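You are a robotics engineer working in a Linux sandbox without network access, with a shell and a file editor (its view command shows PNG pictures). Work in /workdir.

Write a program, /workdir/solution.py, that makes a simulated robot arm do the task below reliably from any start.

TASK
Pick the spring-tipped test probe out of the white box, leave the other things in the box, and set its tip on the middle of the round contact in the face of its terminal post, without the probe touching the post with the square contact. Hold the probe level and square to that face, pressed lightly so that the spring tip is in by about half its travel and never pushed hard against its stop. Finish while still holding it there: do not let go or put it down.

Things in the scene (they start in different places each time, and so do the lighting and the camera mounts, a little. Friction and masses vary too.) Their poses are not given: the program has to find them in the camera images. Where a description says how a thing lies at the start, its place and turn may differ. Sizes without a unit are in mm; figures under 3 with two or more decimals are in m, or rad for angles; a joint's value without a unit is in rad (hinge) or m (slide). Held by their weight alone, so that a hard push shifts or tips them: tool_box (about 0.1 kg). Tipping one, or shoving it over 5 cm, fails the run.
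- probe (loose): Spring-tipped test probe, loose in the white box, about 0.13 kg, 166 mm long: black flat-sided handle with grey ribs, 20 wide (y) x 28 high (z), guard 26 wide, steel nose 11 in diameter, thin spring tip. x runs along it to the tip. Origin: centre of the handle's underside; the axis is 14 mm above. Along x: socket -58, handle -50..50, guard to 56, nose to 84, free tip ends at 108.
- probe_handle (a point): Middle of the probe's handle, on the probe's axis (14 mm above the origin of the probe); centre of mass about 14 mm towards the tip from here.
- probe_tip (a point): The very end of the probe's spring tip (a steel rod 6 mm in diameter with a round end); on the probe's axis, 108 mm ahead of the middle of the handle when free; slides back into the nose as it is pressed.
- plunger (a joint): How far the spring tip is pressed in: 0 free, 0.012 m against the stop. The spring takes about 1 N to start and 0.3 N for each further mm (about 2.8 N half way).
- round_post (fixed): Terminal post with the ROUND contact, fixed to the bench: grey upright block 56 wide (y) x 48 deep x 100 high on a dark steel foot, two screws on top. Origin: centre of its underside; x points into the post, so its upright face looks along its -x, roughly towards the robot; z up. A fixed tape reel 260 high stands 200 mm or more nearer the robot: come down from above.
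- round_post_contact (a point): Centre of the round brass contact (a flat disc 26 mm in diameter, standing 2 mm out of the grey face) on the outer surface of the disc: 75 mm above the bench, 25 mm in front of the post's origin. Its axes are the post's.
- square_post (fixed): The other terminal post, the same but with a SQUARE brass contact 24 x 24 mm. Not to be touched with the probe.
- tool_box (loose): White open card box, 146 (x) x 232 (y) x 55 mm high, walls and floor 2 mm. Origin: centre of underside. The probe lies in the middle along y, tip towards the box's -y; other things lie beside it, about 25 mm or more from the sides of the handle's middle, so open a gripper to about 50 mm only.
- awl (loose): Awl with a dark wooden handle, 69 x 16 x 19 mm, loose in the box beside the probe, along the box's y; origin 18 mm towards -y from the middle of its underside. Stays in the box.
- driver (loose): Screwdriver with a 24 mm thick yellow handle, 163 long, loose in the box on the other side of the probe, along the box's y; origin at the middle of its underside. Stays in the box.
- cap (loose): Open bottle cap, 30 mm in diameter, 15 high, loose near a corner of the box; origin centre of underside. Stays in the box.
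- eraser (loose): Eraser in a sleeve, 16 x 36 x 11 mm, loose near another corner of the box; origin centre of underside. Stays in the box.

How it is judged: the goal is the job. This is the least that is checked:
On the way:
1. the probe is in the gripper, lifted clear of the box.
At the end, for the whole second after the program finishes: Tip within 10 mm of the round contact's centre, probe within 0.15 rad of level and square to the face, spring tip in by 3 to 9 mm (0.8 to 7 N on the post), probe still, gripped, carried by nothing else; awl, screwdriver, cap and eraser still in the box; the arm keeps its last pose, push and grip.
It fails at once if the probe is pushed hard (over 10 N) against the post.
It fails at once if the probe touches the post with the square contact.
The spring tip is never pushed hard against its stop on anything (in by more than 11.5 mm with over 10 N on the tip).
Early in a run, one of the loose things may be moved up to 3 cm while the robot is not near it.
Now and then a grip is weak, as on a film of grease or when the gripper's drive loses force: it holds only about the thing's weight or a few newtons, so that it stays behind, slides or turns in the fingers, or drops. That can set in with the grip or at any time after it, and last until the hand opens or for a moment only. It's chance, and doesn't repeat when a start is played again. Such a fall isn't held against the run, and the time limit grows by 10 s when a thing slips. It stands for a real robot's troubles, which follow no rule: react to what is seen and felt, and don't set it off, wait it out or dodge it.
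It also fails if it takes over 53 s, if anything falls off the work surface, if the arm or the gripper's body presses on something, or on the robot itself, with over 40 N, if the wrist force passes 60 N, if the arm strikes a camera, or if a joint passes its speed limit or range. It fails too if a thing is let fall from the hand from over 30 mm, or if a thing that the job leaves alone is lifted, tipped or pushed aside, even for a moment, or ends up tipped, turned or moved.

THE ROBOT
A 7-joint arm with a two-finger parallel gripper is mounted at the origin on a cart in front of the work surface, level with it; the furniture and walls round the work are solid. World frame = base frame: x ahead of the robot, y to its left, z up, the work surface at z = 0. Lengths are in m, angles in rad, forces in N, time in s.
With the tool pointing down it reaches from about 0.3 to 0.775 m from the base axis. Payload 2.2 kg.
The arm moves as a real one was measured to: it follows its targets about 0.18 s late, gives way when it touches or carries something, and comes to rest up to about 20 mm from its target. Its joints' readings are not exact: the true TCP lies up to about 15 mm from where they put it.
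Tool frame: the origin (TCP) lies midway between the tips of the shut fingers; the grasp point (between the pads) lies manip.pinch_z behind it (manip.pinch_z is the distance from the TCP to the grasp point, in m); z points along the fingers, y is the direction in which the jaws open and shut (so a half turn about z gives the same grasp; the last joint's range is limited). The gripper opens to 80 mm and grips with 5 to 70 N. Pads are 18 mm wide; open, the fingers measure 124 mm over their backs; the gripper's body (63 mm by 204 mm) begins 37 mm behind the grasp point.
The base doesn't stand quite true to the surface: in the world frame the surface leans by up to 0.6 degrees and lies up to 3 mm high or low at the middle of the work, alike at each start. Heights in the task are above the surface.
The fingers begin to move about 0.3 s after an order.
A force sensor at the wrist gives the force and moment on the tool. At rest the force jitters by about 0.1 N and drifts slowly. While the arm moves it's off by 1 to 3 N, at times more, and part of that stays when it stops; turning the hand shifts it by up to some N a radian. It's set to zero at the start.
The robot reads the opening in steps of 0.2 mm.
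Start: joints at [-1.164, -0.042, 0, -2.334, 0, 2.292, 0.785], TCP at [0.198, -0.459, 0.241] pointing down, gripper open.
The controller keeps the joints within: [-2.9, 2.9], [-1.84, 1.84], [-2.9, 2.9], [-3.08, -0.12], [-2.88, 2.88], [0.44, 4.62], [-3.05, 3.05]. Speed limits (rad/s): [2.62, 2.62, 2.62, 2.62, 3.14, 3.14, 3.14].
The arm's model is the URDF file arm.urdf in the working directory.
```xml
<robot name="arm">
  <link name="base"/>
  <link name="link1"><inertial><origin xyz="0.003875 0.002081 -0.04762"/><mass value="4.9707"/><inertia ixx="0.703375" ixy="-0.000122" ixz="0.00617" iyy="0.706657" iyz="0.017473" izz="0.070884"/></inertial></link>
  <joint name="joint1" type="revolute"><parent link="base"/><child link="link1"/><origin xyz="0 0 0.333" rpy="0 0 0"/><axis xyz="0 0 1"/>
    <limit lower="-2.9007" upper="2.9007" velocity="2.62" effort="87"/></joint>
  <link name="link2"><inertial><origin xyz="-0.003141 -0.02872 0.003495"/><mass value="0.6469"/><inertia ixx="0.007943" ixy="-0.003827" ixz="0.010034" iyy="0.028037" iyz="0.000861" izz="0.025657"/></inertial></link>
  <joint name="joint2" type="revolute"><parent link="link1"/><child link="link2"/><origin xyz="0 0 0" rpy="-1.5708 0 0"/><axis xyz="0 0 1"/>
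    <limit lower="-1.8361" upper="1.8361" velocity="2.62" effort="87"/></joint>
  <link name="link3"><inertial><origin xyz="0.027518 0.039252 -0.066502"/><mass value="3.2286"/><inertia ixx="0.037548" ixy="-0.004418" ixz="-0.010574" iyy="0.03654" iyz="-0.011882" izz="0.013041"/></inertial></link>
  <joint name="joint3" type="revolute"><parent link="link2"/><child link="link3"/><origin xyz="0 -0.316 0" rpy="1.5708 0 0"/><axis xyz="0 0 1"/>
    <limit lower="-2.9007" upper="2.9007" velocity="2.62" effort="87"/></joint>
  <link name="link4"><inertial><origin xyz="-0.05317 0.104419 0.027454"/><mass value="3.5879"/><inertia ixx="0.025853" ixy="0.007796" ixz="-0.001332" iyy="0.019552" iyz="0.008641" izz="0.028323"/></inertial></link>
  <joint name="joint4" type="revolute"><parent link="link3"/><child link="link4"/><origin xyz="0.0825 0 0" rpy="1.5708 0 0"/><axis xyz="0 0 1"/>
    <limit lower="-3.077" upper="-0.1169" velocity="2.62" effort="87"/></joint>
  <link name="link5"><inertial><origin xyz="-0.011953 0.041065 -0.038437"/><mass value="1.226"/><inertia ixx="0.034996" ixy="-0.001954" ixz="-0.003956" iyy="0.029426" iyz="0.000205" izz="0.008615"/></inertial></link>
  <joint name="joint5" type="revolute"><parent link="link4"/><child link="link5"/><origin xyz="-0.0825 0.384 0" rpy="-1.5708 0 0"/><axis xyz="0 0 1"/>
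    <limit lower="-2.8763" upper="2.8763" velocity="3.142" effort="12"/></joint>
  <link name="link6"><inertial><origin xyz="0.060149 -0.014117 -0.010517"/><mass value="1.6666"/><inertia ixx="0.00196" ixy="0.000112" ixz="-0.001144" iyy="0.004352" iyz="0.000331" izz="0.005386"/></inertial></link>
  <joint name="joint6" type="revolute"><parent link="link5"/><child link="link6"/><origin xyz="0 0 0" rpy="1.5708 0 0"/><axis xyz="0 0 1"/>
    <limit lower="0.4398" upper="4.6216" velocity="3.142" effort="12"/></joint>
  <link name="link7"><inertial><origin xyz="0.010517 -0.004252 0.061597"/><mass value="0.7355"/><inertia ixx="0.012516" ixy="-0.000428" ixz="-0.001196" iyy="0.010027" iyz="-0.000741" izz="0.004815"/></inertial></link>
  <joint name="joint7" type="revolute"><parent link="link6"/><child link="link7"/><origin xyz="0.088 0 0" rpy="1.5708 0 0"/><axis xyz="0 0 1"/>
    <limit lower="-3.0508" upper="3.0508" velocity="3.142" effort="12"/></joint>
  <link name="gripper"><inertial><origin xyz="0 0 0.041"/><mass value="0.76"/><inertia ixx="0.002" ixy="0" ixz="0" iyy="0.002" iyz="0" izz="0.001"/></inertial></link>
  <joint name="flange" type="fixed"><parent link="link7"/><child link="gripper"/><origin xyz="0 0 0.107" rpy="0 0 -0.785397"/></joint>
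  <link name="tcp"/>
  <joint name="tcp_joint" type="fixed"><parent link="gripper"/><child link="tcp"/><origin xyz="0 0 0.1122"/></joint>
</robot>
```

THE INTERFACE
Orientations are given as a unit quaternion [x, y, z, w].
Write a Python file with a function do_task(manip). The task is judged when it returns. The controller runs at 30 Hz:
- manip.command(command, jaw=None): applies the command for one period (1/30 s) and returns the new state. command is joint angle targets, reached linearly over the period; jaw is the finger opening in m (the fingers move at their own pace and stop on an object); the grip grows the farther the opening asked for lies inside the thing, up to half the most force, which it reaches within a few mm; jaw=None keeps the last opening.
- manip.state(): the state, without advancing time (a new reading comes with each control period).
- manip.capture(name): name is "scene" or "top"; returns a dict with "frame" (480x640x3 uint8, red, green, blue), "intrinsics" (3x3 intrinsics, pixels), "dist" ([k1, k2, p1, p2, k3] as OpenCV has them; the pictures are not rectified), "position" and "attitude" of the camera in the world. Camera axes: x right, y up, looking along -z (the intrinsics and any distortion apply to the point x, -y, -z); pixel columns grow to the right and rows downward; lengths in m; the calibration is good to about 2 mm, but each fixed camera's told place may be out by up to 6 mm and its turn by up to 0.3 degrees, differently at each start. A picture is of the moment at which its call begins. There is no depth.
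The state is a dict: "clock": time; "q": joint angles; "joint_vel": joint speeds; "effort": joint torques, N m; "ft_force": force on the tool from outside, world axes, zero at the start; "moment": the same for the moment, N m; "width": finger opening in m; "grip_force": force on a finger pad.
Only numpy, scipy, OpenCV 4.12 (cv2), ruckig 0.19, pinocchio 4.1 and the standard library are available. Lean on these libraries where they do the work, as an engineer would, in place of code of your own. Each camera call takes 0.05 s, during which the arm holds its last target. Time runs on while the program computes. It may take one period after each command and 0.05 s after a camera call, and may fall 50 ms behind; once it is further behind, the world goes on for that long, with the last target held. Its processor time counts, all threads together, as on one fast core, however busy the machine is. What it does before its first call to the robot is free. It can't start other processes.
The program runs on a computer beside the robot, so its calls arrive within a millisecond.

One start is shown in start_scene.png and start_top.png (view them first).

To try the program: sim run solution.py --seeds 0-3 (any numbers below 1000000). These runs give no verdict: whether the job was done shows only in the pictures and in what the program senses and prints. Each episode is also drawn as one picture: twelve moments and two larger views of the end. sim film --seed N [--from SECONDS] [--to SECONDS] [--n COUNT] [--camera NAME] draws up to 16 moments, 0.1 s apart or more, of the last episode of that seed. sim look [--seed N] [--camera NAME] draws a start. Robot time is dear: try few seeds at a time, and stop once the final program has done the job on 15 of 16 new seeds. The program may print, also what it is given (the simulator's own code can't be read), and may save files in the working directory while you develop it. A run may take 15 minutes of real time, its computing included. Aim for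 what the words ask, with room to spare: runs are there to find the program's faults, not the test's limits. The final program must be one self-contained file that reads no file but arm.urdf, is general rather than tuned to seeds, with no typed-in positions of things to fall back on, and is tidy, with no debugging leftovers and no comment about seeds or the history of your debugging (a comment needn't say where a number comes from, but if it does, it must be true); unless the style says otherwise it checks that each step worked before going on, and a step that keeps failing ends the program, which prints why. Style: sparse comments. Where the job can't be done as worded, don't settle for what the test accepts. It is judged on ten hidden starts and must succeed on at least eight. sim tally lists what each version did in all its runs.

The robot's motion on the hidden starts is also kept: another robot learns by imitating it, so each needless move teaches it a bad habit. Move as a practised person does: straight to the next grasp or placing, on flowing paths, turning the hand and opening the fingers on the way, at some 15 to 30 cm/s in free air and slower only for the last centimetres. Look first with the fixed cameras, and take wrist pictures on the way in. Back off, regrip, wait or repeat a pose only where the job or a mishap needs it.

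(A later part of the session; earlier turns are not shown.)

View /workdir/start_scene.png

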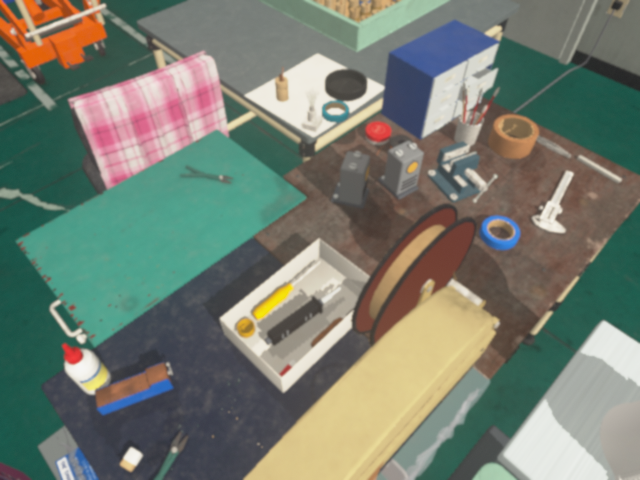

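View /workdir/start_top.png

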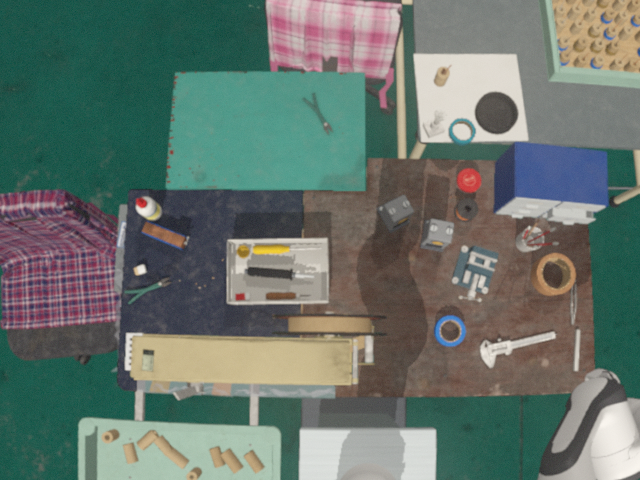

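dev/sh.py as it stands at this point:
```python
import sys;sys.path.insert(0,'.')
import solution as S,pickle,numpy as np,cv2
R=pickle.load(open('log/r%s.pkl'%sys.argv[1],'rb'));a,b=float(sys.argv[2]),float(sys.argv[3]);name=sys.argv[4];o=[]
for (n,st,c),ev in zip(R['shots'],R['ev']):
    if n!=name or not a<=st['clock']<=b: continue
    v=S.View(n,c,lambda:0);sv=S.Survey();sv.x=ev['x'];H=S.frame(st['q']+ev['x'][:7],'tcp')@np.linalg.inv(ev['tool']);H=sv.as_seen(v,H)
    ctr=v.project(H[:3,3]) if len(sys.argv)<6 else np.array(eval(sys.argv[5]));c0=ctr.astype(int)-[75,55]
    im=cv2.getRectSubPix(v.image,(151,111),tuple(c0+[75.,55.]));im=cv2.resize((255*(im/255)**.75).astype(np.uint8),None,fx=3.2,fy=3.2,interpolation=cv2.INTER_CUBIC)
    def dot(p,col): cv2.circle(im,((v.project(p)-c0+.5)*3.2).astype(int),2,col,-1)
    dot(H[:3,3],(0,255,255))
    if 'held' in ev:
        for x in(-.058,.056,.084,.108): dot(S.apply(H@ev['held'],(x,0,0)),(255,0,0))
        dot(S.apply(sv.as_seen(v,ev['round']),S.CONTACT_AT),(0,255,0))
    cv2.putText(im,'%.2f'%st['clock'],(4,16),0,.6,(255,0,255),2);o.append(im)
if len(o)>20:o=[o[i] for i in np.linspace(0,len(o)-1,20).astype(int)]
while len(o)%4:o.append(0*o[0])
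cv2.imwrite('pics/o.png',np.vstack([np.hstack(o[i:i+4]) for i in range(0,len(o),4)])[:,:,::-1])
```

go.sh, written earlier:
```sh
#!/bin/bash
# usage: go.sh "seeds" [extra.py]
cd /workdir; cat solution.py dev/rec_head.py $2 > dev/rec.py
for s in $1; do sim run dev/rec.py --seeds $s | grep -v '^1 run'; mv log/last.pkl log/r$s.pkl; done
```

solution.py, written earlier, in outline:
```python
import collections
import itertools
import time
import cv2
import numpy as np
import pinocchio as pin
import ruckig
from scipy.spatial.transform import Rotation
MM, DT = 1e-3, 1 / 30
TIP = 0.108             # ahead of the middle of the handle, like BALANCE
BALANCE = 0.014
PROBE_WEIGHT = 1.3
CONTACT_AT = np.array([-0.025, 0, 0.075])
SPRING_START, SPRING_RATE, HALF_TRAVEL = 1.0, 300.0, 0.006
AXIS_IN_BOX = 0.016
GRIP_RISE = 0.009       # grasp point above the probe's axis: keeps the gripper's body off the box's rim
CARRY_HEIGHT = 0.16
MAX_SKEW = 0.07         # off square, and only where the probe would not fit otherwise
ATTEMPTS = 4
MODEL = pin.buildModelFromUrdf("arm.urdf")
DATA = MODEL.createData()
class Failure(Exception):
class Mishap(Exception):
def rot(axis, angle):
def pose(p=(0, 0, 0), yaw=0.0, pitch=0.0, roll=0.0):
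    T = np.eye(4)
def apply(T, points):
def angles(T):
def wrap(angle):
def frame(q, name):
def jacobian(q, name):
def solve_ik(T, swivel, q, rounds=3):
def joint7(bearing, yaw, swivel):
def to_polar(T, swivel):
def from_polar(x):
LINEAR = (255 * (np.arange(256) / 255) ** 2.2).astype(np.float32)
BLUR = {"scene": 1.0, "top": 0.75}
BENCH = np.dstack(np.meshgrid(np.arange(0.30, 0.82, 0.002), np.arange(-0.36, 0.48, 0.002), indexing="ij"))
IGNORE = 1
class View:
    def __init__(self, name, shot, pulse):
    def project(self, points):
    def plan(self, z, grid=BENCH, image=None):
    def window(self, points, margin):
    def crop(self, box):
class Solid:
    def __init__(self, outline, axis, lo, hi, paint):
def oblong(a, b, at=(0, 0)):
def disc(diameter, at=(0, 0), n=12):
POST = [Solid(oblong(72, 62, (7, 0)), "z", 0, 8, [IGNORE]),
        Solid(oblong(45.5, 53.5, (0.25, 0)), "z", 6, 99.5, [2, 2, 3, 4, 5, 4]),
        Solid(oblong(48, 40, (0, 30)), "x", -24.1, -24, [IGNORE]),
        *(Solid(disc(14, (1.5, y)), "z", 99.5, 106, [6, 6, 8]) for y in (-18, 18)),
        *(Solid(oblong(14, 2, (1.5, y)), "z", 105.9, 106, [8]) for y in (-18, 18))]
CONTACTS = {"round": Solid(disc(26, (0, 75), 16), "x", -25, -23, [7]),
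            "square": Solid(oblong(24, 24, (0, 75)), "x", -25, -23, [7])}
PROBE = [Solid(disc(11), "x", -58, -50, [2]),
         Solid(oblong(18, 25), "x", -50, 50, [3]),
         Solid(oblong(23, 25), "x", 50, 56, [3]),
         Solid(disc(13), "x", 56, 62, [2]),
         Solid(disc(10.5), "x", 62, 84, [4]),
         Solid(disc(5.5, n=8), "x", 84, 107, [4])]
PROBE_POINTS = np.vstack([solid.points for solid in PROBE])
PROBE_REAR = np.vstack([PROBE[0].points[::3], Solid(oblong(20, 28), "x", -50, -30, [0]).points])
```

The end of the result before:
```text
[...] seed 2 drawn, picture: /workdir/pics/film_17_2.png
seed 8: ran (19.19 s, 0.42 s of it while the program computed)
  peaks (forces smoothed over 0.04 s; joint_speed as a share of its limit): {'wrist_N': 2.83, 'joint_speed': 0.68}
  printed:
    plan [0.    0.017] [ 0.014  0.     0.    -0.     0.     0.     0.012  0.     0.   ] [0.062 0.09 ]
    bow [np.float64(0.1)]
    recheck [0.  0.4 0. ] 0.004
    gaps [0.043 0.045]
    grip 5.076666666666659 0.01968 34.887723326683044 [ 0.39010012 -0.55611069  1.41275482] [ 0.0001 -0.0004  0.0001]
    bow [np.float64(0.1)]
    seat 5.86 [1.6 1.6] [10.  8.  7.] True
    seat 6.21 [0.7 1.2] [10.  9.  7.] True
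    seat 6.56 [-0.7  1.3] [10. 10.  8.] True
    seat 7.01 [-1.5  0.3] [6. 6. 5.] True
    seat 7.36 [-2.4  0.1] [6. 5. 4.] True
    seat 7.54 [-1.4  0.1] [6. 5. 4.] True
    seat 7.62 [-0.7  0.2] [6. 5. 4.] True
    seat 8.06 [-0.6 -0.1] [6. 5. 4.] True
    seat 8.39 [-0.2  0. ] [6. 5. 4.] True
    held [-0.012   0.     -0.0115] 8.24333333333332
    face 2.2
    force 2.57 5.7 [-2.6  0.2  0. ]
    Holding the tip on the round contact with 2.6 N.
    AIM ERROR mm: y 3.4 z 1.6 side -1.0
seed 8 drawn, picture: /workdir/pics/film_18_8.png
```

```bash
cd /workdir; dev/go.sh "5 7 9 11" dev/x_check.py | grep -v 'bow\|drawn\|printed'
```

```text
seed 5: ran (20.79 s, 0.44 s of it while the program computed)
  peaks (forces smoothed over 0.04 s; joint_speed as a share of its limit): {'wrist_N': 13.25, 'joint_speed': 0.65}
    plan [1.11  0.012] [ 0.025  0.     3.142 -0.     0.     0.     0.012  0.    -0.3  ] [0.057 0.012]
    recheck [ 0.1 -0.3 -0. ] 0.005
    gaps [0.045 0.043]
    grip 5.359999999999992 0.01992 34.85769867897034 [-2.98846394 -3.29975524 13.08214068] [ 0.0009 -0.0007 -0.0012]
    seat 6.51 [-0.1  2.1] [3. 2. 2.] True
    seat 6.96 [-1.2  0.7] [3. 2. 3.] True
    seat 7.31 [-0.1  1.2] [3. 3. 3.] True
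    seat 7.66 [-0.1  0.7] [2. 2. 2.] True
    seat 8.01 [-0.4  0.6] [2. 2. 2.] True
    held [ 0.0258 -0.     -0.0095] 8.95999999999998
    face 3.1
    force 2.66 5.9 [-2.5 -0.7  0. ]
    Holding the tip on the round contact with 2.7 N.
    AIM ERROR mm: y 2.2 z 1.2 side 1.0
seed 7: ran (20.11 s, 0.49 s of it while the program computed)
  peaks (forces smoothed over 0.04 s; joint_speed as a share of its limit): {'wrist_N': 2.81, 'joint_speed': 0.66}
    plan [1.382 0.009] [ 0.014  0.     0.    -0.04   0.     0.     0.012  0.    -0.3  ] [0.01  0.009]
    recheck [ 0.3  1.  -0. ] 0.007
    gaps [0.045 0.045]
    grip 5.0433333333333294 0.01992 34.55609053002263 [-0.2765243   0.66854824  0.51548013] [ 0.0002 -0.0008  0.0002]
    seat 6.24 [0.5 1.4] [9. 9. 8.] True
    seat 6.59 [-0.2  1.6] [9. 9. 7.] True
    seat 6.94 [-0.2  0.5] [8. 7. 6.] True
    seat 7.29 [-0.6  0.5] [5. 4. 4.] True
    held [-0.0147  0.     -0.0108] 8.393333333333322
    face 1.6
    force 2.74 5.8 [-2.7 -0.3  0.1]
    Holding the tip on the round contact with 2.7 N.
    AIM ERROR mm: y 2.5 z 0.8 side 1.0
seed 9: ran (20.88 s, 0.7 s of it while the program computed)
  peaks (forces smoothed over 0.04 s; joint_speed as a share of its limit): {'wrist_N': 3.11, 'joint_speed': 0.56}
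    plan [5.662 0.007] [ 0.036  0.12   0.    -0.04   0.     0.     0.007  0.     0.   ] [0.013 0.007]
    recheck [-0.  -0.1  0. ] 0.013
    gaps [0.041 0.045]
    grip 5.2099999999999955 0.01992 34.487403540600994 [-0.65081653  1.12707419  2.77077282] [0.0008 0.0003 0.0017]
    seat 6.62 [1.  0.6] [6. 5. 5.] True
    seat 7.07 [-0.7  0.9] [5. 5. 5.] True
    seat 7.52 [-2.3  1.1] [3. 3. 3.] True
    seat 8.12 [-1.2  0.9] [2. 2. 2.] True
    seat 8.23 [-0.3  1. ] [2. 2. 2.] True
    seat 8.6 [0.5 0.7] [2. 2. 2.] True
    seat 8.97 [0.7 0.7] [2. 2. 2.] True
    seat 9.23 [0.7 1. ] [2. 2. 2.] True
    held [-0.0327  0.     -0.0166] 8.626666666666653
    face 0.2
    force 2.61 5.5 [-2.5 -0.4  0.1]
    Holding the tip on the round contact with 2.6 N.
    AIM ERROR mm: y 2.6 z 4.0 side 1.0
seed 11: ran (25.37 s, 1.58 s of it while the program computed)
  peaks (forces smoothed over 0.04 s; joint_speed as a share of its limit): {'wrist_N': 8.93, 'joint_speed': 0.22}
    plan [3.361 0.005] [-0.01   0.     3.142 -0.     0.     0.035  0.012  0.     0.   ] [0.043 0.032]
    recheck [ 0.1 -0.2  0. ] 0.008
    gaps [0.045 0.045]
    bump 0.009508464910294591
    Mishap: the hand met something on the way down 5.0667
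    search 1.1553751
    fallen 2 [0.592 0.184 0.015] [-2.01  0.    0.  ]
    plan [3.337 0.005] [-0.01   0.     3.142 -0.     0.     0.035  0.012  0.     0.   ] [0.044 0.033]
    gaps [0.045 0.044]
    bump 0.011835377741057272
    Mishap: the hand met something on the way down 11.3667
    search 1.1562523
    fallen 2 [0.592 0.184 0.015] [-2.01  0.    0.  ]
    plan [3.337 0.005] [-0.01   0.     3.142 -0.     0.     0.035  0.012  0.     0.   ] [0.044 0.033]
    gaps [0.045 0.043]
    bump 0.011800551318602588
    Mishap: the hand met something on the way down 17.6917
    search 1.1531893
    fallen 2 [0.592 0.184 0.015] [-2.01  0.    0.  ]
    plan [3.353 0.005] [-0.01   0.     3.142 -0.     0.     0.035  0.012  0.     0.   ] [0.044 0.033]
    gaps [0.045 0.041]
    bump 0.01184108415928458
    Mishap: the hand met something on the way down 24.0167
    Stopped: 4 attempts failed
```

```bash
cd /workdir; cat > dev/m.py <<'E'
import sys;sys.path.insert(0,'.')
import solution as S,pickle,numpy as np
np.set_printoptions(suppress=True,linewidth=200,precision=4)
for s,a,b in((5,5.1,6.0),(11,4.7,5.3),(9,5.3,6.1)):
    R=pickle.load(open('log/r%d.pkl'%s,'rb'));tool=R['ev'][-1]['tool'];print(s,R['log'][150][4]*1e3,R['ev'][8]['x'][22:34])
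    for c,j,st,pl,x in R['log']:
        if a<st['clock']<b:
            H=S.frame(st['q']+x[:7],'tcp')@tool;print(round(st['clock'],2),H[:3,3],(st['ft_force']@H[:3,:3]).round(1),(st['moment']@H[:3,:3]).round(2),st['width'],round(st['grip_force'],1))
E
python3 dev/m.py; python3 dev/sh.py 11 0 7 scene
```

View /workdir/pics/o.png

```text
5 [ 0.8511  4.5918  1.0554 -3.0963 -0.1612 -0.553   0.     -0.0049 -0.1265 -0.0293  1.5411  1.0878 -0.8594 -1.3457  0.1999  2.5032 -1.4138 -0.5848 -0.552   0.4223  1.1185 -1.5915] [ 0.3911  0.0957  0.14    0.6315 -0.1439  0.0908  0.6585  0.0501  0.0904  0.5943  0.2877  0.0158]
5.11 [0.5869 0.2635 0.0355] [-3.8 -1.3  0. ] [-0.06  0.28  0.19] 0.04392 0.0
5.19 [0.5887 0.2632 0.0352] [-4.5 -1.7  2.3] [-0.01  0.27  0.18] 0.04392 0.7
5.22 [0.589  0.2632 0.035 ] [-5.9 -1.3  6.7] [0.2  0.58 0.25] 0.04392 3.6
5.26 [0.5893 0.2632 0.035 ] [-6.1 -1.9  6.3] [0.12 0.65 0.25] 0.04392 3.2
5.29 [0.5895 0.2632 0.0351] [-5.5 -1.6  4.4] [0.08 0.51 0.23] 0.04392 2.3
5.33 [0.5896 0.2632 0.035 ] [-5.6 -1.5  5. ] [0.13 0.54 0.22] 0.04392 2.6
5.36 [0.5895 0.2632 0.035 ] [-5.4 -1.4  5.5] [0.11 0.51 0.23] 0.04392 2.8
5.39 [0.5895 0.2632 0.0349] [-5.7 -1.7  6.7] [0.13 0.59 0.24] 0.04392 3.5
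5.42 [0.5896 0.2632 0.0348] [-6.3 -1.8  8.2] [0.15 0.68 0.25] 0.04392 4.2
5.46 [0.5896 0.2632 0.0348] [-6.5 -2.1  9. ] [0.13 0.76 0.28] 0.04392 4.6
5.49 [0.5897 0.2632 0.0347] [-6.  -2.1  8.5] [0.1  0.61 0.24] 0.04296 4.3
5.53 [0.5898 0.2633 0.0346] [-5.  -2.2  8.1] [0.05 0.41 0.2 ] 0.04056 4.1
5.56 [0.5899 0.2634 0.0343] [-4.3 -2.9  7.7] [-0.05  0.24  0.17] 0.03792 4.0
5.59 [0.5902 0.2635 0.0339] [-3.8 -3.3  7.3] [-0.17  0.18  0.16] 0.0348 3.8
5.62 [0.5903 0.2636 0.0331] [-4.  -2.3  2.5] [-0.19  0.2   0.19] 0.03144 0.7
5.66 [0.5896 0.2634 0.0312] [-4.7 -1.3  1. ] [-0.1   0.25  0.18] 0.02832 0.2
5.69 [0.5886 0.2632 0.0286] [-4.2 -2.4  1.2] [-0.3   0.17  0.25] 0.02496 0.0
5.72 [0.5876 0.263  0.0255] [-3.3 -1.7  0.7] [-0.1   0.24  0.15] 0.0216 0.2
5.76 [0.5875 0.2631 0.0236] [-7.3 -1.3 11.2] [-0.19  1.02  0.17] 0.01992 36.6
5.79 [0.5879 0.2633 0.0237] [-7.5  0.1 11.9] [0.19 0.95 0.21] 0.01992 34.9
5.83 [0.588  0.2633 0.0237] [-6.2 -0.6  7.7] [0.04 0.64 0.18] 0.01992 34.8
5.86 [0.588  0.2633 0.0237] [-5.9 -0.8  7.1] [0.01 0.58 0.18] 0.01992 34.8
5.89 [0.588  0.2633 0.0238] [-4.8 -1.9  3.4] [-0.23  0.34  0.17] 0.01992 34.8
5.92 [0.588  0.2633 0.0239] [-4.6 -1.8  2. ] [-0.2   0.32  0.19] 0.01992 34.8
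5.96 [0.588  0.2633 0.0239] [-4.3 -1.4  0.6] [-0.15  0.26  0.18] 0.01992 34.8
5.99 [0.5878 0.2633 0.024 ] [-4.5 -1.4 -1. ] [-0.09  0.27  0.18] 0.01992 34.8
11 [ 1.4419  2.3901  0.75   -4.7118 -0.2113  0.6646  0.     -0.3296 -0.127  -0.0407 -2.9428 -0.495  -1.5823  0.719   1.6137 -0.7748 -3.5587 -0.3443 -0.8096 -0.1884  3.6767 -0.4289] [ 0.3898  0.0985  0.14    0.5681 -0.0189  0.0898  0.6921 -0.0457  0.0893  0.5907  0.1849  0.0165]
4.73 [0.5922 0.1954 0.0489] [ 2.8  0.  -0.2] [ 0.01  0.01 -0.01] 0.04392 0.0
4.77 [0.5923 0.1953 0.0474] [ 3.1  0.2 -0.2] [ 0.03  0.02 -0.02] 0.04392 0.0
4.85 [0.5926 0.1952 0.0435] [ 3.  -0.6  0.2] [ 0.03  0.01 -0.01] 0.04392 0.0
4.88 [0.5928 0.1951 0.042 ] [ 3.  -0.7  0.1] [ 0.03  0.   -0.02] 0.04392 0.0
4.92 [0.593  0.195  0.0405] [ 2.8 -0.3 -0.2] [ 0.03  0.   -0.01] 0.04392 0.0
4.95 [0.5933 0.1948 0.039 ] [ 2.8 -1.  -0.3] [ 0.04  0.01 -0.02] 0.04392 0.0
4.98 [0.5935 0.1946 0.0375] [ 2.3 -0.8  0.2] [ 0.03 -0.01 -0.02] 0.04392 0.0
5.07 [0.5951 0.1942 0.0353] [ 1.3 -0.4  6.5] [0.18 0.34 0.05] 0.04392 3.2
5.1 [0.596  0.1939 0.0355] [ 2.  -0.5  4.4] [0.12 0.15 0.02] 0.04392 1.9
5.13 [0.5967 0.1935 0.0355] [ 2.9 -0.5  4.2] [ 0.11  0.01 -0.02] 0.04392 1.9
5.17 [0.5973 0.1933 0.0353] [ 2.5 -1.4  5.3] [0.07 0.12 0.  ] 0.04392 2.6
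5.2 [0.5978 0.1933 0.0352] [ 2.  -1.6  5.7] [0.03 0.25 0.04] 0.04392 2.9
5.23 [0.5981 0.1932 0.0352] [ 2.  -1.5  4.6] [0.02 0.27 0.04] 0.04392 2.4
5.27 [0.5982 0.1931 0.0353] [ 1.8 -1.4  4.1] [0.02 0.23 0.02] 0.04392 1.9
9 [ 1.9263  3.2451  1.5034 -1.8789 -0.2604 -0.4897  0.     -0.0214 -0.1264 -0.0458 -3.6433 -0.1394 -2.7899  2.4144  0.318  -1.2707  2.7807  1.1851  0.7691 -0.1208 -1.0713  0.0546] [ 0.3918  0.0994  0.14    0.7202 -0.0467  0.0904  0.5589 -0.0813  0.0898  0.5325  0.2551  0.0157]
5.33 [0.5435 0.2202 0.0319] [ 0.9  0.  -0.5] [ 0.11 -0.17 -0.01] 0.04344 0.0
5.37 [0.5435 0.2202 0.0302] [ 0.5  0.2 -0.3] [ 0.1  -0.17  0.01] 0.04344 0.0
5.4 [0.5434 0.2203 0.0286] [ 0.8  0.2 -0.5] [ 0.1  -0.16  0.01] 0.04344 0.0
5.43 [0.5434 0.2203 0.0272] [ 0.5  0.2 -1.1] [ 0.11 -0.18  0.  ] 0.04344 0.0
5.47 [0.5436 0.2204 0.0263] [ 0.3 -1.4  4.6] [ 0.35 -0.19  0.04] 0.04344 0.0
5.5 [0.5441 0.2206 0.0262] [ 0.2 -0.3 -0. ] [ 0.17 -0.18 -0.  ] 0.04344 0.0
5.53 [0.5443 0.2206 0.0263] [ 0.3 -0.3 -0. ] [ 0.11 -0.16  0.01] 0.04344 0.0
5.57 [0.5443 0.2206 0.0263] [ 0.5 -0.1 -0.1] [ 0.13 -0.16  0.02] 0.04344 0.0
5.6 [0.5443 0.2206 0.0262] [ 0.3 -0.   0.4] [ 0.19 -0.16  0.01] 0.04224 0.0
5.63 [0.5443 0.2206 0.0262] [ 0.2 -0.1  0.8] [ 0.21 -0.14  0.03] 0.04008 0.0
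5.67 [0.5443 0.2206 0.0262] [ 0.2 -0.   0.8] [ 0.18 -0.15  0.02] 0.037200000000000004 0.0
5.7 [0.5443 0.2206 0.0262] [0.1 0.  0.7] [ 0.2  -0.15  0.01] 0.03432 0.0
5.73 [0.5443 0.2206 0.0262] [ 0.3 -0.1  0.9] [ 0.21 -0.15  0.02] 0.03096 0.0
5.77 [0.5442 0.2206 0.0261] [0.3 0.6 1.1] [ 0.3  -0.17  0.03] 0.02784 0.0
5.8 [0.5442 0.2206 0.0261] [0.3 0.2 1. ] [ 0.27 -0.16  0.02] 0.024480000000000002 0.1
5.83 [0.5442 0.2206 0.0261] [0.3 0.2 0.9] [ 0.27 -0.17  0.02] 0.02112 0.1
5.87 [0.5443 0.2206 0.0262] [ 0.1 -0.5  1.7] [ 0.09 -0.08  0.  ] 0.01992 34.5
5.9 [0.5443 0.2206 0.0262] [-0.3 -0.4  1.8] [ 0.09 -0.02  0.04] 0.01992 34.5
5.93 [0.5443 0.2206 0.0262] [-0.1 -0.7  2.3] [ 0.08 -0.04  0.03] 0.01992 34.5
5.97 [0.5443 0.2206 0.0262] [-0.1 -0.7  2.3] [ 0.08 -0.06  0.04] 0.01992 34.5
6.0 [0.5443 0.2206 0.0262] [-0.  -0.8  2.5] [ 0.07 -0.06  0.03] 0.01992 34.5
6.03 [0.5443 0.2206 0.0262] [ 0.2 -0.1  0.1] [ 0.15 -0.12  0.02] 0.01992 34.5
6.07 [0.5443 0.2207 0.0264] [ 0.7  0.1 -1.7] [ 0.15 -0.2   0.01] 0.01992 34.5
```

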